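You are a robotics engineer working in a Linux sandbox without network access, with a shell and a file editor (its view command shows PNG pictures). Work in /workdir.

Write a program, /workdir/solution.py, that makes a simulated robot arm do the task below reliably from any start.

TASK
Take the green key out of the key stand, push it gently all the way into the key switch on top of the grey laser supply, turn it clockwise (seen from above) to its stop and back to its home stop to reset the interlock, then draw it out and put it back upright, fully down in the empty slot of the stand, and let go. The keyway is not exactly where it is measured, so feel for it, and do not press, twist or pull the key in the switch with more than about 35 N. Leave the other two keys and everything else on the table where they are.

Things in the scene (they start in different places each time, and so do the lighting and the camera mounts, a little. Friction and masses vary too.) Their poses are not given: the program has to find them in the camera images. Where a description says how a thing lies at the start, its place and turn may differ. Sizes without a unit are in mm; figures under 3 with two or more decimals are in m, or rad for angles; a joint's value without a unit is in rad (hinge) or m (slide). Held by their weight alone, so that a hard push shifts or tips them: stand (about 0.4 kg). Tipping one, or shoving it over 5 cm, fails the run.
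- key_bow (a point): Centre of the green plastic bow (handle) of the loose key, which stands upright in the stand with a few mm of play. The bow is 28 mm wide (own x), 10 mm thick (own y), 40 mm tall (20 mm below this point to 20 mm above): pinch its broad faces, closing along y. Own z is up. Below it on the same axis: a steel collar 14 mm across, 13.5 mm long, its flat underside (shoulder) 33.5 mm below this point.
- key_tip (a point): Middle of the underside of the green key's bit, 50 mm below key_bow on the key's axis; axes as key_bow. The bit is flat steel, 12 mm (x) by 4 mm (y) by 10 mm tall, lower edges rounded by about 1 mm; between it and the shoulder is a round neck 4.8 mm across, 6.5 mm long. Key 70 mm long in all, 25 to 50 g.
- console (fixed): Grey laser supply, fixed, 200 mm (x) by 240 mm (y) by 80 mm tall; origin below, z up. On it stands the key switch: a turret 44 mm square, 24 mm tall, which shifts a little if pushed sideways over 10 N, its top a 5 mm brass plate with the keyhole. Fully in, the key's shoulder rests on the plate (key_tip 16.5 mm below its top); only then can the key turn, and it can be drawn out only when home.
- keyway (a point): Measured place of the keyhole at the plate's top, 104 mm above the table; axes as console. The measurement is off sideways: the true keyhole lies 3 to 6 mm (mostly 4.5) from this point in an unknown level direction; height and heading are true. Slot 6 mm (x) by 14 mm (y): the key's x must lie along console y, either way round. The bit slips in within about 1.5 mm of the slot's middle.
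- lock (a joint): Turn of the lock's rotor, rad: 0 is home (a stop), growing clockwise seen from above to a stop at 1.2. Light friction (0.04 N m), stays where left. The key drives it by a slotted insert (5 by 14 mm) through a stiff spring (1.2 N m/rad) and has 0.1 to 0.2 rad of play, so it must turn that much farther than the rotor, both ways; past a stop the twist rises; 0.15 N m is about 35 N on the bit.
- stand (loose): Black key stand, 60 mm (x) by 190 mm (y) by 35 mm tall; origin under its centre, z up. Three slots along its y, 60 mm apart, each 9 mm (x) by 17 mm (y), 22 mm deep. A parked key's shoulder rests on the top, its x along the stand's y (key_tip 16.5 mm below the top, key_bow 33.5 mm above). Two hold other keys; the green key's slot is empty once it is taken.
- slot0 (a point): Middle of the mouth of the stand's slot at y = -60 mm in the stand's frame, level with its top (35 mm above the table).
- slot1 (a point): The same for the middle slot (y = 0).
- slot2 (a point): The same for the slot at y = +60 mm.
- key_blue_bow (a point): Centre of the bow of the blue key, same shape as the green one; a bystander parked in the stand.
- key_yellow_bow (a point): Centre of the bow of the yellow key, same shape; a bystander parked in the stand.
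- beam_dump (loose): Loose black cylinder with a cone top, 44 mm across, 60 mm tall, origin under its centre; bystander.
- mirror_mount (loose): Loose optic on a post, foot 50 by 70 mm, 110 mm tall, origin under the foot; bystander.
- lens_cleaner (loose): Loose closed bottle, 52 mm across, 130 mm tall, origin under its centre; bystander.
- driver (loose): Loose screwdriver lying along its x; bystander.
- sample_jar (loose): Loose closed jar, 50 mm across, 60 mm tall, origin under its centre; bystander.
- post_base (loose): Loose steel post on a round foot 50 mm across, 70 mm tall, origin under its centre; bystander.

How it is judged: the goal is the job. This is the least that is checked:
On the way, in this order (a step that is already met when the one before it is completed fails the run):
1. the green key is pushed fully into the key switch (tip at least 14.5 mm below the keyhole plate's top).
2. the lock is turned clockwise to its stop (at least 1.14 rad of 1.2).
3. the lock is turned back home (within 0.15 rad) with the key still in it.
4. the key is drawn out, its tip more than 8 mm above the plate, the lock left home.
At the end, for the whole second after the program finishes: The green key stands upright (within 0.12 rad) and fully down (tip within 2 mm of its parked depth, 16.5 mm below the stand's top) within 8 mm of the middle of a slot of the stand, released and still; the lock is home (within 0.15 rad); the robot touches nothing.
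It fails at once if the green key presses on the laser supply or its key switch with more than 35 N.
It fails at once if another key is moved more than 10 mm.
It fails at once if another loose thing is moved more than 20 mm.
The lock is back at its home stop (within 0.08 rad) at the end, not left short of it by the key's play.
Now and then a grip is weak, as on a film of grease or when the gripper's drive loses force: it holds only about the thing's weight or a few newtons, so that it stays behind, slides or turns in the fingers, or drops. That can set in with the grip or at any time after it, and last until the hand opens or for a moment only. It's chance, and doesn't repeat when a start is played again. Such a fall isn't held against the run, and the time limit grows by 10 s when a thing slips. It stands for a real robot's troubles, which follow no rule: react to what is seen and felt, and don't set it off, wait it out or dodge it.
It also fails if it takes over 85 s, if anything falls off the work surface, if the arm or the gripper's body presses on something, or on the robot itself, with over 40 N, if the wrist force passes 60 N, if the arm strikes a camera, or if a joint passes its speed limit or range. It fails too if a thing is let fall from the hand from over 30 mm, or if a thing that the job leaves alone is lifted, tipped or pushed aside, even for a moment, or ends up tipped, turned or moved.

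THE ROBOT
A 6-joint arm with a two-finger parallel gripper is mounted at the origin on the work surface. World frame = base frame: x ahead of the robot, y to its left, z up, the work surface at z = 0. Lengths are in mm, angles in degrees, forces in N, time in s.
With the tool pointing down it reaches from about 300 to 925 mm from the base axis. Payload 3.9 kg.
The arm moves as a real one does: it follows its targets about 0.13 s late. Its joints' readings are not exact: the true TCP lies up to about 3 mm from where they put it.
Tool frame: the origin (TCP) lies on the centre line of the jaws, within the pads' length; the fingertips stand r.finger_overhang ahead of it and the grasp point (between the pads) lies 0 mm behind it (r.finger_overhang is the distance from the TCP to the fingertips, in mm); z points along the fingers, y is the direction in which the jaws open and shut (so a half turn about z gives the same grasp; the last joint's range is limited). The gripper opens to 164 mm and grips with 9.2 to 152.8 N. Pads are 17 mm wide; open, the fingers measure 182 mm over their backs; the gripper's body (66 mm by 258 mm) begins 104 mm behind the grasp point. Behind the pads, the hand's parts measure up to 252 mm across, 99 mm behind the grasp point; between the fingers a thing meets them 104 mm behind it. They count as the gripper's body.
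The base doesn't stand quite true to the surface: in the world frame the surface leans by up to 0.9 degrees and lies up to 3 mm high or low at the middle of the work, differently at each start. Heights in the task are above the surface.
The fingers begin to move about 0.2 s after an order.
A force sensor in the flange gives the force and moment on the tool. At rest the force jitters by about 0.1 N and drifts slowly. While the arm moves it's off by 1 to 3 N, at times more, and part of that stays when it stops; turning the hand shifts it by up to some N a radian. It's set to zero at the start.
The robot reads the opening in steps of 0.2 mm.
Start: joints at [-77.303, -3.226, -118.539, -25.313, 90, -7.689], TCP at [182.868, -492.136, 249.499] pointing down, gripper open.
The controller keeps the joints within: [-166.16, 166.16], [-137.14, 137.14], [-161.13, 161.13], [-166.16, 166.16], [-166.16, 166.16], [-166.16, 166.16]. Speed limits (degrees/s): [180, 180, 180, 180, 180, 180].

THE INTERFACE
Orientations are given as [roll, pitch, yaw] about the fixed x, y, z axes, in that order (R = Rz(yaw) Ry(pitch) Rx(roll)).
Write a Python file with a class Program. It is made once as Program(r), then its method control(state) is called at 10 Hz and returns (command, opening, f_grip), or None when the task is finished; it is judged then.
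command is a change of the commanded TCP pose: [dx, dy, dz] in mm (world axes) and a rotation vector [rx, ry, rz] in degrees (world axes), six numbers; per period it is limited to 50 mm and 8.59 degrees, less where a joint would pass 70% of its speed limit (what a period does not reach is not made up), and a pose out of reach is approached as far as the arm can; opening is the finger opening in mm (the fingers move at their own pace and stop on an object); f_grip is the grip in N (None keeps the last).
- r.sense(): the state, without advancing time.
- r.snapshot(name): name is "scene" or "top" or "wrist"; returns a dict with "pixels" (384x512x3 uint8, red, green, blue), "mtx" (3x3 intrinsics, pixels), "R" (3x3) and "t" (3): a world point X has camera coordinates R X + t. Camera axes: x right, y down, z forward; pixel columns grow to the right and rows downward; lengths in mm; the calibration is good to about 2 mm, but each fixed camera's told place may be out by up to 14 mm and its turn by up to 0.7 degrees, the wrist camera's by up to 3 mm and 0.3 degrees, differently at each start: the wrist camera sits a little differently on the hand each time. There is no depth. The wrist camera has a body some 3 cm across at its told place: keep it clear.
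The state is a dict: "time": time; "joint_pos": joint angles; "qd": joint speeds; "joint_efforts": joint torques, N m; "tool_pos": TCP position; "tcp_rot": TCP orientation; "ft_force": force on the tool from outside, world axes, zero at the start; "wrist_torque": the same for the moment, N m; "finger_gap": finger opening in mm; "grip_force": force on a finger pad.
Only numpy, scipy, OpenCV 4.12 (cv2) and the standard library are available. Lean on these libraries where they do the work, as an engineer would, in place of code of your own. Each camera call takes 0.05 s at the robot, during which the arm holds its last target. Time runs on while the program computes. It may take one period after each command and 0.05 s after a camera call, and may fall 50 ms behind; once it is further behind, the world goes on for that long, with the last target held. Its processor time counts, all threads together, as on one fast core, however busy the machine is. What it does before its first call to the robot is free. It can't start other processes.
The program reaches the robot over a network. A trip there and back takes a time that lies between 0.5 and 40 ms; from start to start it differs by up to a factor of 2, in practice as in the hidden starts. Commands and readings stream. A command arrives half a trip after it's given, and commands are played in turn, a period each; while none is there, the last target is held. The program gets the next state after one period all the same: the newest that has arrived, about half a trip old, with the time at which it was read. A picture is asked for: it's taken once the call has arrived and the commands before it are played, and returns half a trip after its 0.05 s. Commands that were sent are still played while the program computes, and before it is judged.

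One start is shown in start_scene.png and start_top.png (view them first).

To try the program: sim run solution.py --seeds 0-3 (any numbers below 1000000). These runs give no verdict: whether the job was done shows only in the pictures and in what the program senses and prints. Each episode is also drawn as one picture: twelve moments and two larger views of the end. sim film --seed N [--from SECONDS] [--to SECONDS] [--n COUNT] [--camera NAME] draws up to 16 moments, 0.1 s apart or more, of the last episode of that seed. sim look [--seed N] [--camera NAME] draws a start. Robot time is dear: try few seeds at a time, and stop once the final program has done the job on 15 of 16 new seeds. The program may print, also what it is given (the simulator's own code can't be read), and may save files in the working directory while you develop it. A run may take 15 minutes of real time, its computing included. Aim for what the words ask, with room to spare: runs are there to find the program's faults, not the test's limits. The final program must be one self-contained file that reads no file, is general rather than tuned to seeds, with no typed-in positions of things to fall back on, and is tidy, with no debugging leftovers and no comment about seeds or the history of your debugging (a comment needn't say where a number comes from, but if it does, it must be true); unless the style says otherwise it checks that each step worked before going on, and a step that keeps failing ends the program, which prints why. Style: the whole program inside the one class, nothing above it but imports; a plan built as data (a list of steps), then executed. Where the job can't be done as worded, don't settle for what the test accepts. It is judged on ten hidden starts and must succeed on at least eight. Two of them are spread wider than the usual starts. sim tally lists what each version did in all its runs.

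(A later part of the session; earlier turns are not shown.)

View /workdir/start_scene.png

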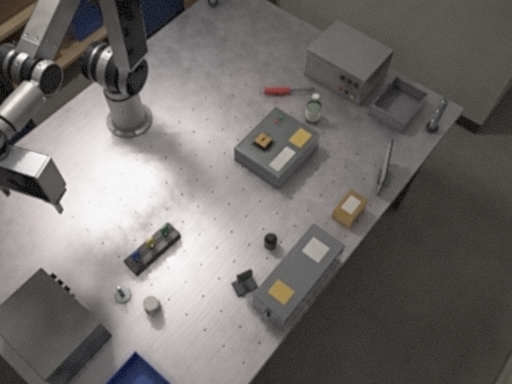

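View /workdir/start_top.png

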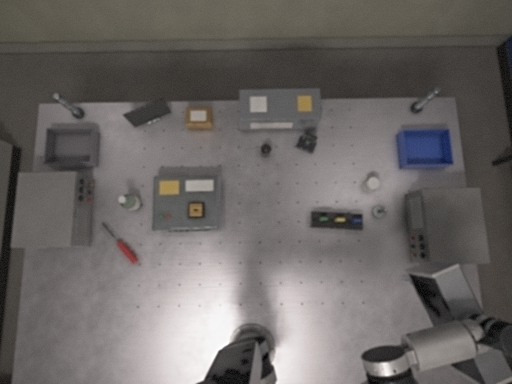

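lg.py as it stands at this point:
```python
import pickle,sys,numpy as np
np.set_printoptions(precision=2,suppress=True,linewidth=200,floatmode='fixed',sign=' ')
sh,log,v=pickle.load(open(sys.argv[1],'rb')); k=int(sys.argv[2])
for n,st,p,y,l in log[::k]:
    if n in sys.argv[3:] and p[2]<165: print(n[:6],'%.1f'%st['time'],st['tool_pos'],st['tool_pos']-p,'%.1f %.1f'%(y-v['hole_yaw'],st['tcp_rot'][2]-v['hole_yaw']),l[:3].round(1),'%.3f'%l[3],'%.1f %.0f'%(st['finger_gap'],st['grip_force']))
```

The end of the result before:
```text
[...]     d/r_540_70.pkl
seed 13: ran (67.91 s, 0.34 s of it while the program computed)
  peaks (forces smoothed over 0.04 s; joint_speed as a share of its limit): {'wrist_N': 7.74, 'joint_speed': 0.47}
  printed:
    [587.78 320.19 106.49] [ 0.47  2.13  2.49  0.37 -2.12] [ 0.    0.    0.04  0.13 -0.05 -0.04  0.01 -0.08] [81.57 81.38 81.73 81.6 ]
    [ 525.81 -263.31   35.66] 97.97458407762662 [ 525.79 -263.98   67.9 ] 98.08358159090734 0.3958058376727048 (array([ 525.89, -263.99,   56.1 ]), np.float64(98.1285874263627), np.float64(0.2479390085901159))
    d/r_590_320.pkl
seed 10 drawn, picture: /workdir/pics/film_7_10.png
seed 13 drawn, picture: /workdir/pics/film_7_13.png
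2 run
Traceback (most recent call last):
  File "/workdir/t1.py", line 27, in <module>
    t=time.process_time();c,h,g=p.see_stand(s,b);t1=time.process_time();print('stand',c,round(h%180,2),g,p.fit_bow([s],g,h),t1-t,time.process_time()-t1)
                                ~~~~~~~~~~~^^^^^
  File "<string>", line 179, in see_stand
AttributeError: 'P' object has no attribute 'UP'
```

```bash
cd /workdir; python3 lg.py d/r_540_70.pkl 3 take; python3 lg.py d/r_540_70.pkl 1 insert | tail -n 42;  python3 lg.py d/r_540_70.pkl 2 turns draw; python3 lg.py d/r_540_70.pkl 2 park | tail -n 35|head -20; python3 -c "
import pickle
for f in ('540_70','590_320'):
    sh,log,v=pickle.load(open(f'd/r_{f}.pkl','rb'));print({l[0]:round(l[1]['time'],1) for l in log})"
```

```bash
cd /workdir; python3 lg.py d/r_590_320.pkl 1 insert | tail -n 22;  python3 lg.py d/r_590_320.pkl 3 turns draw
```

View /workdir/pics/film_7_10.png

```text
take 14.8 [ 503.35 -438.94  151.04] [  0.14 -13.28   9.14] 17.3 17.3 [ 4.60 -1.80 -0.30] 0.044 36.0 0
take 15.1 [ 503.01 -416.89  135.85] [  0.06 -31.13  20.95] 17.3 17.3 [ 4.80 -2.40  0.30] 0.031 36.0 0
take 15.4 [ 502.88 -380.63  112.09] [ 0.02 -7.97  6.06] 17.3 17.3 [ 4.70 -0.40 -0.30] 0.042 36.0 0
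take 15.7 [ 503.13 -373.48  105.39] [ 0.27 -0.83 12.65] 17.3 17.3 [ 3.90 -1.80  1.10] 0.036 36.0 0
take 16.0 [ 502.92 -373.20   87.69] [ 0.06 -0.55 17.10] 17.3 17.3 [ 4.40 -1.80  0.90] 0.041 36.0 0
take 16.3 [ 502.81 -373.00   68.04] [-0.05 -0.34  4.02] 17.3 17.3 [ 4.00 -1.20 -0.70] 0.048 36.0 0
take 16.6 [ 503.02 -373.15   64.70] [ 0.16 -0.50  0.67] 17.3 17.3 [ 4.40 -1.20  0.40] 0.048 36.0 0
take 16.9 [ 502.95 -373.08   64.58] [ 0.09 -0.42  0.55] 17.3 17.3 [ 4.50 -1.70  0.50] 0.046 36.0 0
take 17.2 [ 502.98 -373.10   64.60] [ 0.12 -0.45  0.57] 17.3 17.3 [-0.00  0.30 -0.00] -0.008 36.0 0
take 17.6 [ 502.97 -373.08   64.58] [ 0.11 -0.42  0.55] 17.3 17.3 [ 0.10  0.30 -0.20] 0.002 27.8 0
take 17.9 [ 502.96 -373.11   64.54] [ 0.09 -0.45  0.51] 17.3 17.3 [ 0.00 -0.00 -0.20] 0.004 9.8 40
take 18.2 [ 502.94 -373.04   64.51] [ 0.08 -0.39  0.49] 17.3 17.3 [-0.20 -0.20 -0.20] -0.014 9.8 40
take 18.5 [ 502.93 -373.10   64.53] [ 0.07 -0.44  0.08] 17.3 17.3 [-0.20 -0.10 -0.00] 0.003 9.8 40
take 18.8 [ 502.50 -372.65   64.82] [-0.36  0.01 -4.85] 17.3 17.3 [ 0.00 -0.20 -1.10] -0.011 9.8 40
take 19.1 [ 502.68 -372.80   71.66] [-0.18 -0.14 -6.31] 17.3 17.3 [-0.30 -0.40 -1.30] -0.005 9.8 40
take 19.4 [ 502.89 -373.04   80.37] [ 0.03 -0.38 -5.28] 17.3 17.3 [-0.30 -0.30 -0.70] -0.012 9.8 40
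take 19.7 [ 502.94 -373.10   87.32] [ 0.08 -0.44 -1.71] 17.3 17.3 [ 0.00 -0.10 -1.30] -0.014 9.8 40
take 20.0 [ 502.68 -372.74   93.90] [ -0.18  -0.08 -31.83] 17.3 17.3 [-0.30 -0.80 -2.90] -0.010 9.8 40
insert 26.9 [ 537.71   73.86  146.19] [ 0.07 -0.41  1.39] 0.0 -0.0 [-0.10  0.50 -0.10] 0.006 9.8 40
insert 27.0 [ 537.71   73.85  145.84] [ 0.07 -0.42  1.44] 0.0 -0.0 [-0.30 -0.10 -0.00] 0.004 9.8 40
insert 27.1 [ 537.75   73.85  145.46] [ 0.11 -0.43  1.46] 0.0 -0.0 [-0.10  0.10  0.10] 0.003 9.8 40
insert 27.2 [ 537.68   73.86  145.01] [ 0.04 -0.41  1.41] 0.0 -0.0 [-0.10 -0.10  0.40] 0.009 9.8 40
insert 27.3 [ 537.71   73.84  144.63] [ 0.08 -0.43  1.42] 0.0 -0.0 [ 0.10  0.00  0.00] 0.004 9.8 40
insert 27.4 [ 537.71   73.87  144.20] [ 0.08 -0.40  1.40] 0.0 -0.0 [ 0.10 -0.00  0.10] 0.000 9.8 40
insert 27.5 [ 537.70   73.81  143.81] [ 0.06 -0.46  1.41] 0.0 -0.0 [-0.30  0.30  0.10] 0.013 9.8 40
insert 27.6 [ 537.72   73.84  143.44] [ 0.08 -0.43  1.44] 0.0 -0.0 [ 0.20  0.50 -0.00] 0.011 9.8 40
insert 27.7 [ 537.71   73.84  143.02] [ 0.08 -0.43  1.42] 0.0 -0.0 [-0.00 -0.10  0.10] 0.010 9.8 40
insert 27.8 [ 537.71   73.85  142.62] [ 0.08 -0.42  1.42] 0.0 -0.0 [ 0.20  0.30  0.30] 0.016 9.8 40
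insert 27.9 [ 537.73   73.81  142.23] [ 0.10 -0.46  1.43] 0.0 -0.0 [ 0.30  0.30 -0.10] 0.016 9.8 40
insert 28.0 [ 537.75   73.83  141.86] [ 0.11 -0.44  1.46] 0.0 -0.0 [ 0.20  0.20 -0.00] 0.025 9.8 40
insert 28.1 [ 537.67   73.85  141.41] [ 0.04 -0.43  1.41] 0.0 -0.0 [ 0.40  0.10  0.10] 0.011 9.8 40
insert 28.2 [ 537.69   73.83  141.00] [ 0.06 -0.45  1.40] 0.0 -0.0 [-0.00  0.10  0.50] 0.020 9.8 40
insert 28.3 [ 537.71   73.84  140.60] [ 0.08 -0.43  1.40] 0.0 -0.0 [ 0.40 -0.00  0.40] 0.018 9.8 40
insert 28.4 [ 537.71   73.83  140.21] [ 0.07 -0.44  1.41] 0.0 0.0 [ 0.20 -0.00  0.20] 0.008 9.8 40
insert 28.5 [ 537.68   73.83  139.79] [ 0.05 -0.44  1.38] 0.0 -0.0 [ 0.20  0.80  0.60] 0.012 9.8 40
insert 28.6 [ 537.72   73.85  139.42] [ 0.08 -0.43  1.42] 0.0 0.0 [ 0.10  0.50  0.20] 0.026 9.8 40
insert 28.7 [ 537.69   73.85  138.99] [ 0.05 -0.42  1.39] 0.0 0.0 [ 0.00  0.50  0.00] 0.019 9.8 40
insert 28.8 [ 537.69   73.85  138.61] [ 0.06 -0.42  1.40] 0.0 0.0 [-0.10  0.20  0.10] 0.019 9.8 40
insert 28.9 [ 537.71   73.86  138.22] [ 0.07 -0.41  1.42] 0.0 0.0 [-0.30  0.40 -0.10] 0.008 9.8 40
insert 29.0 [ 537.70   73.85  137.81] [ 0.07 -0.43  1.41] 0.0 0.0 [-0.10  0.40  0.10] 0.018 9.8 40
insert 29.1 [ 537.74   73.83  137.48] [ 0.11 -0.44  1.47] 0.0 0.0 [-0.30  0.20 -0.20] -0.003 9.8 40
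insert 29.2 [ 537.71   73.84  137.02] [ 0.08 -0.43  1.42] 0.0 0.0 [ 0.10 -0.10 -0.20] 0.009 9.8 40
insert 29.3 [ 537.71   73.83  136.61] [ 0.07 -0.45  1.41] 0.0 -0.0 [-0.00  0.10  0.20] 0.014 9.8 40
insert 29.4 [ 537.71   73.86  136.22] [ 0.07 -0.41  1.42] 0.0 0.0 [-0.20 -0.10  0.30] 0.001 9.8 40
insert 29.5 [ 537.72   73.83  135.83] [ 0.08 -0.44  1.43] 0.0 -0.0 [-0.30  0.20  0.10] 0.005 9.8 40
insert 29.6 [ 537.78   73.84  135.52] [ 0.15 -0.44  1.51] 0.0 0.0 [-0.70  0.30  2.60] 0.007 9.8 40
insert 29.7 [ 538.04   73.85  135.40] [ 0.40 -0.42  1.40] 0.0 0.0 [-2.90  0.10  6.40] 0.005 9.8 40
insert 29.8 [ 538.24   73.85  135.35] [ 0.61 -0.42  1.34] 0.0 -0.0 [-5.20 -0.00 10.40] -0.001 9.8 40
insert 29.9 [ 538.28   73.84  135.34] [ 0.64 -0.43  1.33] 0.0 0.0 [-6.00  0.30 11.10] -0.001 9.8 40
insert 30.0 [ 538.28   73.87  135.33] [ 0.65 -0.41  1.33] 0.0 0.0 [-6.30 -0.10 11.30] -0.006 9.8 40
insert 30.1 [ 538.29   73.81  135.33] [ 0.66 -0.46  1.33] 0.0 0.0 [-6.00 -0.20 11.50] -0.009 9.8 40
insert 30.2 [ 538.29   73.86  135.33] [ 0.65 -0.41  1.33] 0.0 0.0 [-6.20  0.10 11.50] -0.013 9.8 40
insert 30.3 [ 538.26   73.84  135.30] [ 0.63 -0.43  1.30] 0.0 0.0 [-6.40 -0.00 11.30] -0.009 9.8 40
insert 30.4 [ 538.27   73.84  135.31] [ 0.63 -0.43  1.31] 0.0 0.0 [-6.10 -0.00 11.70] -0.001 9.8 40
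insert 30.5 [ 538.27   73.86  135.32] [ 0.64 -0.41 -0.50] 0.0 0.0 [-5.90 -0.10 11.60] -0.004 9.8 40
insert 30.6 [ 538.31   73.87  135.35] [ 0.67 -0.41 -0.47] 0.0 0.0 [-6.10 -0.10 11.70] -0.013 9.8 40
insert 30.7 [ 537.82   73.84  135.44] [ 0.19 -0.43 -0.38] 0.0 0.0 [-0.10  0.40  5.00] -0.008 9.8 40
insert 30.8 [ 537.52   73.86  135.48] [-0.11 -0.42 -0.34] 0.0 0.0 [ 0.70  0.30  4.00] -0.008 9.8 40
insert 30.9 [ 537.33   73.83  135.54] [-0.30 -0.45 -0.28] 0.0 0.0 [ 0.50 -0.10  2.40] 0.000 9.8 40
insert 31.0 [ 537.25   73.82  135.58] [-0.39 -0.45 -0.24] 0.0 -0.0 [ 0.70  0.10  0.80] 0.002 9.8 40
turns 31.1 [ 537.20   73.84  135.63] [-0.43 -0.43 -0.19] -1.4 0.0 [ 0.70  0.20 -0.00] 0.011 9.8 40
turns 31.3 [ 537.46   73.87  136.05] [-0.17 -0.41  0.23] -10.4 -1.4 [ 0.20  0.40 -0.30] 0.020 9.8 40
turns 31.5 [ 537.45   73.80  136.05] [-0.18 -0.47  0.23] -22.6 -9.1 [-0.60 -0.90 -0.40] 0.053 9.8 40
turns 31.7 [ 537.45   73.87  136.04] [-0.18 -0.40  0.22] -31.6 -20.6 [-1.10  0.00 -0.40] 0.077 9.8 40
turns 31.9 [ 537.48   73.87  136.11] [-0.16 -0.40  0.29] -33.0 -29.9 [-1.50 -0.40 -0.10] 0.082 9.8 40
turns 32.1 [ 537.46   73.91  136.10] [-0.18 -0.37  0.28] -33.0 -32.7 [-2.00 -0.30 -0.20] 0.079 9.8 40
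turns 32.3 [ 537.50   73.94  136.10] [-0.14 -0.33  0.28] -38.2 -33.2 [-2.40 -0.90 -1.10] 0.079 9.8 40
turns 32.5 [ 537.57   73.98  136.16] [-0.06 -0.29  0.34] -49.5 -37.5 [-2.90 -1.00 -1.00] 0.082 9.8 40
turns 32.7 [ 537.60   74.05  136.21] [-0.03 -0.22  0.39] -60.8 -47.7 [-3.30  0.00 -2.00] 0.100 9.8 40
turns 32.9 [ 537.64   74.09  136.21] [ 0.00 -0.18  0.39] -66.0 -58.9 [-3.50 -0.20 -1.20] 0.073 9.8 40
turns 33.1 [ 537.72   74.14  136.28] [ 0.08 -0.13  0.46] -66.0 -65.1 [-3.80 -0.10 -1.60] 0.075 9.8 40
turns 33.3 [ 537.83   74.11  136.41] [ 0.19 -0.16  0.58] -66.4 -65.9 [-4.00  0.80 -1.40] 0.056 9.8 40
turns 33.5 [ 537.81   74.13  136.43] [ 0.18 -0.14  0.61] -67.2 -66.3 [-3.90  1.30 -1.30] 0.068 9.8 40
turns 33.7 [ 537.87   74.06  136.46] [ 0.23 -0.21  0.64] -68.0 -67.1 [-3.60  1.60 -2.00] 0.081 9.8 40
turns 33.9 [ 537.87   74.02  136.49] [ 0.24 -0.25  0.67] -68.4 -67.9 [-3.40  1.50 -1.60] 0.102 9.8 40
turns 34.1 [ 537.88   74.03  136.48] [ 0.25 -0.25  0.66] -68.4 -68.4 [-3.50  2.20 -0.60] 0.085 9.8 40
turns 34.3 [ 537.86   74.01  136.45] [ 0.23 -0.26  0.63] -68.4 -68.4 [-3.40  2.20 -0.40] 0.087 9.8 40
turns 34.6 [ 537.82   73.96  136.41] [ 0.19 -0.31  0.59] -63.4 -68.3 [-3.20  2.00 -0.20] 0.078 9.8 40
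turns 34.8 [ 537.80   73.82  136.42] [ 0.17 -0.45  0.60] -52.6 -64.1 [-3.30  2.00  0.30] 0.031 9.8 40
turns 35.0 [ 537.74   73.71  136.38] [ 0.10 -0.56  0.56] -41.7 -54.3 [-4.40  3.70  0.60] 0.018 9.8 40
turns 35.2 [ 537.73   73.82  136.36] [ 0.09 -0.45  0.54] -36.7 -43.5 [-4.30  3.00  1.20] -0.002 9.8 40
turns 35.4 [ 537.68   73.86  136.33] [ 0.05 -0.41  0.51] -36.7 -37.6 [-3.80  3.90  0.40] -0.010 9.8 40
turns 35.6 [ 537.68   73.91  136.31] [ 0.05 -0.37  0.49] -35.3 -36.8 [-3.70  2.60  0.30] -0.008 9.8 40
turns 35.8 [ 537.71   73.89  136.34] [ 0.08 -0.38  0.52] -26.7 -35.3 [-3.10  2.30  0.10] -0.016 9.8 40
turns 36.0 [ 537.68   73.95  136.34] [ 0.04 -0.32  0.52] -15.0 -27.9 [-3.00  2.10  0.60] -0.032 9.8 40
turns 36.2 [ 537.64   73.89  136.28] [ 0.01 -0.38  0.46] -6.4 -16.9 [-1.50  2.60  1.50] -0.016 9.8 40
turns 36.4 [ 537.62   73.91  136.30] [-0.02 -0.36  0.48] -5.0 -7.9 [-0.70  1.90  0.30] -0.025 9.8 40
turns 36.6 [ 537.54   73.82  136.24] [-0.09 -0.45  0.42] -5.0 -5.2 [-1.30  1.70  0.80] -0.044 9.8 40
turns 36.8 [ 537.47   73.65  136.15] [-0.17 -0.62  0.33] -4.2 -5.0 [-0.70  1.20  1.40] -0.033 9.8 40
turns 37.0 [ 537.48   73.67  136.17] [-0.16 -0.60  0.35] -3.4 -4.3 [-0.90  1.00  0.70] -0.028 9.8 40
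turns 37.2 [ 537.54   73.71  136.24] [-0.09 -0.56  0.42] -2.6 -3.5 [-1.30  0.40  0.10] -0.036 9.8 40
turns 37.4 [ 537.54   73.72  136.23] [-0.09 -0.55  0.40] -1.8 -2.7 [-1.20  0.80 -0.40] -0.031 9.8 40
turns 37.6 [ 537.53   73.76  136.23] [-0.10 -0.51  0.41] -1.0 -1.9 [-1.50  0.20 -1.60] -0.042 9.8 40
turns 37.8 [ 537.59   73.74  136.25] [-0.04 -0.54  0.43] -0.2 -1.1 [-1.60  0.40 -1.70] -0.023 9.8 40
turns 38.0 [ 537.62   73.81  136.30] [-0.01 -0.46  0.48] 0.6 -0.3 [-1.80  0.50 -2.00] -0.022 9.8 40
turns 38.2 [ 537.68   73.82  136.33] [ 0.04 -0.45  0.51] 1.4 0.5 [-2.00 -0.20 -1.70] -0.041 9.8 40
turns 38.4 [ 537.67   73.84  136.31] [ 0.03 -0.44  0.49] 2.2 1.3 [-2.50 -0.00 -1.40] -0.032 9.8 40
turns 38.6 [ 537.70   73.84  136.35] [ 0.07 -0.43  0.53] 3.0 2.1 [-2.50  0.10 -1.50] -0.036 9.8 40
turns 38.8 [ 537.68   73.85  136.32] [ 0.05 -0.42  0.50] 3.8 2.9 [-1.90 -0.10 -2.00] -0.041 9.8 40
turns 39.0 [ 537.73   73.88  136.37] [ 0.09 -0.39  0.55] 4.6 3.7 [-2.30  0.70 -1.90] -0.027 9.8 40
turns 39.2 [ 537.75   73.85  136.39] [ 0.11 -0.42  0.57] 5.4 4.5 [-3.00  0.40 -1.20] -0.032 9.8 40
turns 39.4 [ 537.76   73.87  136.42] [ 0.12 -0.40  0.60] 6.2 5.3 [-2.70  0.80 -1.60] -0.033 9.8 40
turns 39.6 [ 537.70   73.86  136.36] [ 0.07 -0.42  0.54] 7.0 6.1 [-2.80  0.30 -1.90] -0.046 9.8 40
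turns 39.8 [ 537.76   73.87  136.41] [ 0.12 -0.40  0.59] 7.8 6.9 [-2.30  0.50 -2.00] -0.054 9.8 40
turns 40.0 [ 537.73   73.87  136.38] [ 0.09 -0.40  0.56] 8.6 7.7 [-2.30  0.50 -1.80] -0.057 9.8 40
turns 40.2 [ 537.69   73.87  136.36] [ 0.06 -0.40  0.54] 9.4 8.5 [-1.90  0.40 -1.50] -0.034 9.8 40
turns 40.4 [ 537.76   73.88  136.38] [ 0.12 -0.40  0.56] 10.2 9.3 [-2.10  0.20 -1.20] -0.054 9.8 40
turns 40.6 [ 537.77   73.83  136.37] [ 0.13 -0.44  0.55] 11.0 10.1 [-2.10  0.40 -0.80] -0.061 9.8 40
turns 40.8 [ 537.73   73.86  136.33] [ 0.09 -0.41  0.51] 11.8 10.9 [-2.60  0.50 -0.30] -0.081 9.8 40
turns 41.0 [ 537.74   73.85  136.35] [ 0.10 -0.42  0.53] 12.2 11.7 [-2.20  0.20 -0.50] -0.092 9.8 40
turns 41.2 [ 537.75   73.84  136.37] [ 0.12 -0.43  0.55] 12.2 12.2 [-2.10  0.40 -0.60] -0.109 9.8 40
turns 41.4 [ 537.74   73.87  136.34] [ 0.10 -0.40  0.52] 12.2 12.2 [-2.20  0.40 -0.60] -0.112 9.8 40
turns 41.6 [ 537.74   73.84  136.35] [ 0.10 -0.43  0.53] 7.9 12.1 [-2.20 -0.20 -1.10] -0.103 9.8 40
turns 41.8 [ 537.75   73.89  136.38] [ 0.12 -0.38  0.56] 1.3 8.6 [-1.90  0.00 -1.00] -0.029 9.8 40
turns 42.0 [ 537.85   73.86  136.46] [ 0.21 -0.41  0.64] 0.0 2.5 [-0.20  0.00 -0.40] -0.009 9.8 40
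turns 42.2 [ 537.88   73.84  136.47] [ 0.25 -0.43  0.65] 0.0 0.2 [-0.00  0.20 -0.30] 0.006 9.8 40
draw 42.4 [ 538.02   73.84  136.58] [ 0.38 -0.44  0.46] 0.0 0.0 [ 0.10 -0.30 -0.10] 0.006 9.8 40
draw 42.6 [ 538.00   73.91  136.57] [ 0.36 -0.36 -0.45] 0.0 0.0 [-0.10  0.20 -0.10] 0.010 9.8 40
draw 42.8 [ 537.44   73.88  136.77] [-0.19 -0.39 -1.55] 0.0 -0.0 [ 0.30 -0.40 -0.40] -0.002 9.8 40
draw 43.0 [ 537.64   73.84  138.42] [ 0.00 -0.43 -1.60] 0.0 -0.0 [ 0.30  0.10  0.30] 0.013 9.8 40
draw 43.2 [ 537.71   73.89  140.22] [ 0.07 -0.38 -1.90] 0.0 -0.0 [ 0.20  0.10 -0.60] 0.004 9.8 40
draw 43.4 [ 537.71   73.87  142.31] [ 0.08 -0.41 -2.31] 0.0 -0.0 [ 0.00  0.10 -0.70] -0.004 9.8 40
draw 43.6 [ 537.70   73.86  144.75] [ 0.07 -0.41 -2.77] 0.0 -0.0 [-0.20 -0.00 -0.60] 0.007 9.8 40
draw 43.8 [ 537.74   73.87  147.61] [ 0.10 -0.41 -2.91] 0.0 -0.0 [ 0.40  0.00 -0.70] 0.023 9.8 40
draw 44.0 [ 537.76   73.88  150.61] [ 0.12 -0.40 -2.91] 0.0 -0.0 [-0.20 -0.00 -0.40] 0.002 9.8 40
draw 44.2 [ 537.72   73.85  153.60] [ 0.09 -0.42 -2.92] 0.0 -0.0 [-0.20 -0.20 -0.20] 0.001 9.8 40
draw 44.4 [ 537.74   73.87  156.59] [ 0.10 -0.40 -2.93] 0.0 -0.0 [ 0.00 -0.20 -0.50] 0.012 9.8 40
draw 44.6 [ 537.70   73.84  159.56] [ 0.06 -0.43 -2.96] 0.0 -0.0 [ 0.30  0.20 -0.30] 0.008 9.8 40
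park 52.2 [ 502.78 -372.95   74.26] [ 0.08 -0.39  1.39] 17.3 17.3 [ 0.60  0.30  0.60] 0.016 9.8 40
park 52.4 [ 502.76 -372.99   73.50] [ 0.06 -0.44  1.43] 17.3 17.3 [ 0.60  0.00  0.60] 0.004 9.8 40
park 52.6 [ 502.78 -372.98   72.70] [ 0.08 -0.42  1.43] 17.3 17.3 [ 0.30 -0.20  0.20] -0.004 9.8 40
park 52.8 [ 502.78 -372.99   71.91] [ 0.08 -0.44  1.44] 17.3 17.3 [ 0.50  0.10  0.60] 0.019 9.8 40
park 53.0 [ 502.77 -372.98   71.10] [ 0.07 -0.42  1.43] 17.3 17.3 [ 0.50  0.30  0.60] 0.019 9.8 40
park 53.2 [ 502.81 -372.99   70.33] [ 0.11 -0.43  1.47] 17.3 17.3 [ 0.60  0.30  0.40] 0.021 9.8 40
park 53.4 [ 502.81 -372.99   69.52] [ 0.11 -0.43  1.45] 17.3 17.3 [ 0.40  0.00  0.50] 0.016 9.8 40
park 53.6 [ 502.73 -373.00   68.68] [ 0.03 -0.44  1.41] 17.3 17.3 [-0.00  0.50  0.60] 0.020 9.8 40
park 53.8 [ 502.78 -372.94   67.87] [ 0.08 -0.38  1.40] 17.3 17.3 [ 0.20  0.20  0.00] 0.019 9.8 40
park 54.0 [ 502.78 -372.96   67.08] [ 0.08 -0.40  1.41] 17.3 17.3 [-0.30  0.60 -0.20] 0.009 9.8 40
park 54.2 [ 502.75 -372.99   66.28] [ 0.05 -0.43  1.41] 17.3 17.3 [ 0.30  0.50 -0.20] 0.016 9.8 40
park 54.4 [ 502.78 -372.97   65.52] [ 0.08 -0.42  1.45] 17.3 17.3 [-0.00  0.60  0.00] 0.010 9.8 40
park 54.6 [ 502.76 -372.96   64.69] [ 0.06 -0.40  1.42] 17.3 17.3 [-0.40  0.20  0.10] 0.001 9.8 40
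park 54.8 [ 503.15 -373.29   64.43] [ 0.45 -0.73  1.57] 17.3 17.3 [-1.10  1.10  5.90] 0.011 9.8 40
park 55.0 [ 503.38 -373.53   64.32] [ 0.68 -0.97  1.45] 17.3 17.3 [-1.70  2.10  8.80] 0.018 9.8 40
park 55.2 [ 503.41 -373.54   64.34] [ 0.71 -0.98  1.47] 17.3 17.3 [-1.30  2.00  8.50] 0.012 9.8 40
park 55.4 [ 503.43 -373.53   64.34] [ 0.73 -0.97  1.47] 17.3 17.3 [-1.50  1.70  8.90] 0.016 9.8 40
park 55.6 [ 503.43 -373.55   64.37] [ 0.73 -0.99 -0.50] 17.3 17.3 [-1.40  2.10  8.40] 0.008 9.8 40
park 55.8 [ 503.04 -373.18   64.48] [ 0.34 -0.63 -0.38] 17.3 17.3 [ 0.00 -0.40  3.00] 0.003 9.8 40
park 56.0 [ 502.49 -372.64   64.52] [-0.22 -0.08 -0.35] 17.3 17.3 [ 0.10  0.10  0.90] 0.002 9.8 40
{'survey': 1.8, 'measure_switch': 8.7, 'measure_stand': 14.5, 'take': 20.9, 'insert': 31.0, 'turns': 42.3, 'draw': 45.7, 'park': 59.1}
{'survey': 1.9, 'measure_switch': 9.3, 'measure_stand': 15.7, 'take': 22.0, 'insert': 32.5, 'turns': 49.2, 'draw': 52.6, 'park': 66.6}
```

```text
insert 30.4 [ 587.86  319.79  140.23] [ 0.08 -0.40  1.35] 0.0 -0.0 [ 0.30 -0.10  0.00] 0.000 9.8 40
insert 30.5 [ 587.88  319.79  139.86] [ 0.10 -0.40  1.37] 0.0 -0.0 [ 0.10 -0.10 -0.30] 0.012 9.8 40
insert 30.6 [ 587.83  319.75  139.41] [ 0.05 -0.44  1.32] 0.0 -0.0 [ 0.10 -0.10  0.10] 0.008 9.8 40
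insert 30.7 [ 587.85  319.78  139.04] [ 0.07 -0.41  1.35] 0.0 -0.0 [ 0.30 -0.20 -0.10] 0.006 9.8 40
insert 30.8 [ 587.87  319.77  138.64] [ 0.09 -0.42  1.36] 0.0 -0.0 [ 0.20 -0.20 -0.20] 0.003 9.8 40
insert 30.9 [ 587.86  319.75  138.21] [ 0.08 -0.44  1.33] 0.0 -0.0 [ 0.30  0.10  0.30] 0.008 9.8 40
insert 31.0 [ 587.85  319.80  137.83] [ 0.07 -0.39  1.34] 0.0 -0.0 [ 0.20 -0.30  0.20] 0.012 9.8 40
insert 31.1 [ 587.84  319.82  137.44] [ 0.06 -0.37  1.35] 0.0 -0.0 [ 0.30 -0.40  0.70] 0.000 9.8 40
insert 31.2 [ 588.07  319.89  137.34] [ 0.29 -0.30  1.25] 0.0 -0.0 [-1.00 -0.30  3.90] 0.013 9.8 40
insert 31.3 [ 588.22  320.02  137.30] [ 0.44 -0.17  1.21] 0.0 -0.0 [-2.00 -1.20  6.60] 0.013 9.8 40
insert 31.4 [ 588.27  320.07  137.32] [ 0.49 -0.12  1.24] 0.0 -0.0 [-2.30 -1.10  6.90] 0.008 9.8 40
insert 31.5 [ 588.27  320.05  137.29] [ 0.49 -0.15  1.21] 0.0 -0.0 [-2.10 -0.90  7.10] 0.006 9.8 40
insert 31.6 [ 588.29  320.08  137.37] [ 0.51 -0.11  1.28] 0.0 -0.0 [-2.20 -1.00  6.90] 0.006 9.8 40
insert 31.7 [ 588.28  320.06  137.32] [ 0.50 -0.13  1.23] 0.0 -0.0 [-2.40 -1.00  7.00] 0.004 9.8 40
insert 31.8 [ 588.29  320.06  137.32] [ 0.51 -0.13  1.24] 0.0 -0.0 [-2.30 -0.90  7.00] 0.020 9.8 40
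insert 31.9 [ 588.26  320.03  137.29] [ 0.48 -0.16  1.20] 0.0 -0.0 [-2.10 -0.80  7.20] 0.008 9.8 40
insert 32.0 [ 588.27  320.05  137.30] [ 0.49 -0.14 -0.50] 0.0 -0.0 [-1.80 -1.10  7.00] 0.014 9.8 40
insert 32.1 [ 588.25  320.07  137.29] [ 0.47 -0.12 -0.52] 0.0 -0.0 [-2.10 -1.00  7.20] 0.008 9.8 40
insert 32.2 [ 588.02  319.96  137.35] [ 0.24 -0.23 -0.45] 0.0 -0.0 [ 0.70  0.30  5.90] 0.030 9.8 40
insert 32.3 [ 587.76  319.88  137.35] [-0.01 -0.31 -0.45] 0.0 -0.0 [ 1.40  0.40  5.40] 0.014 9.8 40
insert 32.4 [ 587.53  319.79  137.36] [-0.25 -0.40 -0.44] 0.0 -0.0 [ 1.20  0.20  4.00] 0.009 9.8 40
insert 32.5 [ 587.46  319.68  137.40] [-0.31 -0.51 -0.40] 0.0 -0.0 [ 1.00  0.30  2.50] 0.022 9.8 40
turns 32.6 [ 587.38  319.68  137.44] [-0.40 -0.51 -0.36] -1.4 -0.0 [ 1.70  0.00  0.90] 0.020 9.8 40
turns 33.0 [ 587.53  319.73  137.85] [-0.25 -0.46  0.05] -16.5 -4.8 [ 0.50 -0.60 -0.20] 0.009 9.8 40
turns 33.3 [ 587.53  319.70  137.86] [-0.25 -0.49  0.06] -31.6 -21.0 [-0.90 -0.60 -0.30] 0.042 9.8 40
turns 33.6 [ 587.58  319.66  137.88] [-0.19 -0.53  0.08] -33.0 -32.2 [-1.60 -1.00 -0.10] 0.016 9.8 40
turns 33.9 [ 587.51  319.69  137.91] [-0.27 -0.50  0.11] -38.2 -33.2 [-0.90 -1.10 -0.70] 0.033 9.8 40
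turns 34.2 [ 587.54  319.74  137.96] [-0.24 -0.45  0.16] -55.6 -42.6 [-1.70 -1.20 -1.40] 0.013 9.8 40
turns 34.5 [ 587.49  319.85  138.00] [-0.29 -0.34  0.20] -66.0 -59.3 [-3.80 -1.20 -0.40] -0.018 9.8 40
turns 34.8 [ 587.57  319.84  138.03] [-0.21 -0.35  0.23] -66.0 -65.8 [-4.40 -0.50 -1.50] -0.044 9.8 40
turns 35.1 [ 587.66  319.87  138.10] [-0.12 -0.32  0.30] -67.2 -66.3 [-4.00 -0.20 -1.70] -0.040 9.8 40
turns 35.4 [ 587.73  319.86  138.22] [-0.05 -0.33  0.42] -68.4 -67.5 [-4.30 -0.10 -1.40] -0.041 9.8 40
turns 35.7 [ 587.82  319.86  138.29] [ 0.04 -0.33  0.49] -69.6 -68.7 [-4.30  0.00 -1.30] -0.045 9.8 40
turns 36.0 [ 587.85  319.87  138.33] [ 0.07 -0.32  0.53] -70.8 -69.9 [-4.30 -0.30 -1.20] -0.016 9.8 40
turns 36.3 [ 587.83  319.87  138.31] [ 0.05 -0.32  0.51] -72.0 -71.1 [-4.60  0.50 -1.40] -0.041 9.8 40
turns 36.6 [ 587.85  319.87  138.34] [ 0.07 -0.32  0.54] -73.2 -72.3 [-4.50  0.40 -1.50] -0.042 9.8 40
turns 36.9 [ 587.86  319.82  138.28] [ 0.09 -0.37  0.48] -74.4 -73.5 [-4.80  0.90 -1.40] -0.045 9.8 40
turns 37.2 [ 587.95  319.84  138.37] [ 0.17 -0.35  0.57] -75.6 -74.7 [-5.40  0.80 -1.30] -0.044 9.8 40
turns 37.5 [ 587.93  319.85  138.38] [ 0.16 -0.35  0.58] -76.8 -75.9 [-5.10  1.00 -0.90] -0.045 9.8 40
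turns 37.8 [ 587.94  319.85  138.39] [ 0.16 -0.34  0.59] -78.0 -77.1 [-5.60  1.00 -1.60] -0.050 9.8 40
turns 38.1 [ 587.91  319.86  138.39] [ 0.13 -0.33  0.59] -79.2 -78.3 [-5.30  0.90 -1.10] -0.045 9.8 40
turns 38.4 [ 587.96  319.81  138.40] [ 0.18 -0.39  0.60] -80.4 -79.5 [-5.00  1.00 -2.00] -0.033 9.8 40
turns 38.7 [ 587.92  319.82  138.36] [ 0.14 -0.37  0.56] -81.6 -80.7 [-4.60  1.30 -1.10] -0.026 9.8 40
turns 39.0 [ 587.94  319.80  138.40] [ 0.17 -0.39  0.60] -82.8 -81.9 [-4.20  1.10 -1.20] 0.000 9.8 40
turns 39.3 [ 587.96  319.79  138.38] [ 0.18 -0.40  0.58] -84.0 -83.1 [-4.60  1.10 -0.70] 0.027 9.8 40
turns 39.6 [ 587.91  319.80  138.38] [ 0.13 -0.40  0.58] -85.2 -84.3 [-4.60  1.70 -0.70] 0.021 9.8 40
turns 39.9 [ 587.91  319.76  138.36] [ 0.14 -0.43  0.56] -86.4 -85.5 [-4.10  2.30 -0.70] 0.037 9.8 40
turns 40.2 [ 587.90  319.79  138.37] [ 0.12 -0.40  0.57] -87.6 -86.7 [-3.90  2.10 -0.60] 0.056 9.8 40
turns 40.5 [ 587.87  319.80  138.36] [ 0.09 -0.39  0.56] -88.0 -87.8 [-3.80  1.70 -0.30] 0.096 9.8 40
turns 40.8 [ 587.86  319.80  138.35] [ 0.08 -0.39  0.55] -88.0 -88.0 [-3.70  1.30 -0.70] 0.091 9.8 40
turns 41.1 [ 587.90  319.80  138.40] [ 0.13 -0.39  0.59] -77.2 -86.4 [-3.30  2.30 -0.70] 0.034 9.8 40
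turns 41.4 [ 587.87  319.73  138.32] [ 0.09 -0.46  0.52] -57.3 -72.1 [-4.00 -0.00 -0.20] -0.081 9.8 40
turns 41.7 [ 587.89  319.79  138.34] [ 0.11 -0.40  0.54] -46.5 -53.5 [-3.70  1.60 -0.60] -0.098 9.8 40
turns 42.0 [ 587.86  319.80  138.32] [ 0.08 -0.39  0.52] -46.5 -46.7 [-2.50  1.40 -0.20] -0.082 9.8 40
turns 42.3 [ 587.81  319.89  138.33] [ 0.04 -0.30  0.53] -35.7 -44.9 [-3.00  0.10  0.20] -0.085 9.8 40
turns 42.6 [ 587.80  319.91  138.32] [ 0.02 -0.28  0.52] -15.8 -30.5 [-1.70  0.50 -0.20] -0.053 9.8 40
turns 42.9 [ 587.80  319.94  138.33] [ 0.02 -0.25  0.53] -5.0 -11.9 [-1.00  0.70  0.20] -0.049 9.8 40
turns 43.2 [ 587.78  320.00  138.33] [ 0.00 -0.19  0.53] -5.0 -5.2 [-1.30  0.90  0.00] -0.045 9.8 40
turns 43.5 [ 587.83  319.94  138.36] [ 0.06 -0.25  0.56] -3.8 -4.6 [-1.10  1.10 -0.20] -0.039 9.8 40
turns 43.8 [ 587.82  319.90  138.33] [ 0.05 -0.29  0.53] -2.6 -3.5 [-1.10  1.30  0.40] -0.036 9.8 40
turns 44.1 [ 587.84  319.86  138.34] [ 0.06 -0.33  0.54] -1.4 -2.3 [-1.70  1.20  0.40] -0.046 9.8 40
turns 44.4 [ 587.80  319.82  138.23] [ 0.02 -0.37  0.43] -0.2 -1.1 [-1.50  0.80  0.60] -0.044 9.8 40
turns 44.7 [ 587.84  319.83  138.29] [ 0.06 -0.36  0.49] 1.0 0.1 [-1.60  1.20  0.10] -0.044 9.8 40
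turns 45.0 [ 587.81  319.81  138.26] [ 0.03 -0.38  0.46] 2.2 1.3 [-1.40  1.20  0.50] -0.042 9.8 40
turns 45.3 [ 587.84  319.79  138.26] [ 0.06 -0.41  0.46] 3.4 2.5 [-1.10  1.00  0.50] -0.039 9.8 40
turns 45.6 [ 587.83  319.72  138.19] [ 0.05 -0.47  0.39] 4.6 3.7 [-1.30  1.00  0.80] -0.026 9.8 40
turns 45.9 [ 587.81  319.76  138.16] [ 0.03 -0.43  0.35] 5.8 4.9 [-1.10  0.90  0.70] -0.027 9.8 40
turns 46.2 [ 587.81  319.73  138.17] [ 0.03 -0.46  0.37] 7.0 6.1 [-0.80  1.10  0.90] -0.029 9.8 40
turns 46.5 [ 587.79  319.75  138.18] [ 0.01 -0.44  0.38] 8.2 7.3 [-1.20  1.30  1.40] -0.031 9.8 40
turns 46.8 [ 587.75  319.75  138.15] [-0.03 -0.44  0.35] 9.4 8.5 [-0.50  1.10  0.50] -0.022 9.8 40
turns 47.1 [ 587.78  319.74  138.20] [ 0.00 -0.45  0.40] 10.6 9.7 [-1.20  0.50  0.00] -0.049 9.8 40
turns 47.4 [ 587.85  319.74  138.22] [ 0.07 -0.45  0.42] 11.8 10.9 [-0.80  0.80 -0.40] -0.072 9.8 40
turns 47.7 [ 587.86  319.71  138.22] [ 0.08 -0.48  0.42] 13.0 12.1 [-0.90  1.00 -0.20] -0.082 9.8 40
turns 48.0 [ 587.79  319.75  138.19] [ 0.02 -0.44  0.39] 13.0 13.0 [-1.40 -0.10 -0.30] -0.105 9.8 40
turns 48.3 [ 587.88  319.70  138.27] [ 0.10 -0.49  0.47] 11.6 13.0 [-1.00  0.20 -0.40] -0.090 9.8 40
turns 48.7 [ 587.81  319.74  138.18] [ 0.03 -0.45  0.38] 1.4 8.9 [-0.60  0.90 -0.80] -0.026 9.8 40
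turns 49.0 [ 588.01  319.63  138.35] [ 0.23 -0.56  0.55] 0.0 0.8 [-0.00  0.70  0.00] -0.009 9.8 40
draw 49.3 [ 588.07  319.67  138.38] [ 0.29 -0.52  0.28] 0.0 0.0 [-0.10 -0.10  0.30] -0.008 9.8 40
draw 49.6 [ 587.99  319.62  138.34] [ 0.21 -0.57 -1.26] 0.0 -0.0 [-0.10 -0.20 -0.10] -0.005 9.8 40
draw 49.9 [ 587.94  319.59  140.42] [ 0.16 -0.60 -1.58] 0.0 -0.0 [-0.30  0.10 -0.10] -0.005 9.8 40
draw 50.2 [ 587.89  319.70  143.27] [ 0.12 -0.49 -2.03] 0.0 -0.0 [-0.10  0.50 -0.70] -0.011 9.8 40
draw 50.5 [ 587.92  319.73  146.87] [ 0.14 -0.46 -2.63] 0.0 -0.0 [ 0.10 -0.50 -0.40] 0.000 9.8 40
draw 50.8 [ 587.88  319.75  151.17] [ 0.10 -0.44 -2.83] 0.0 -0.0 [ 0.80  0.20 -0.40] 0.013 9.8 40
draw 51.1 [ 587.87  319.73  155.63] [ 0.09 -0.46 -2.87] 0.0 -0.0 [ 0.30  0.50 -0.60] 0.008 9.8 40
draw 51.4 [ 587.89  319.73  160.17] [ 0.11 -0.46 -2.83] 0.0 -0.0 [ 0.00  0.30 -0.70] 0.002 9.8 40
```

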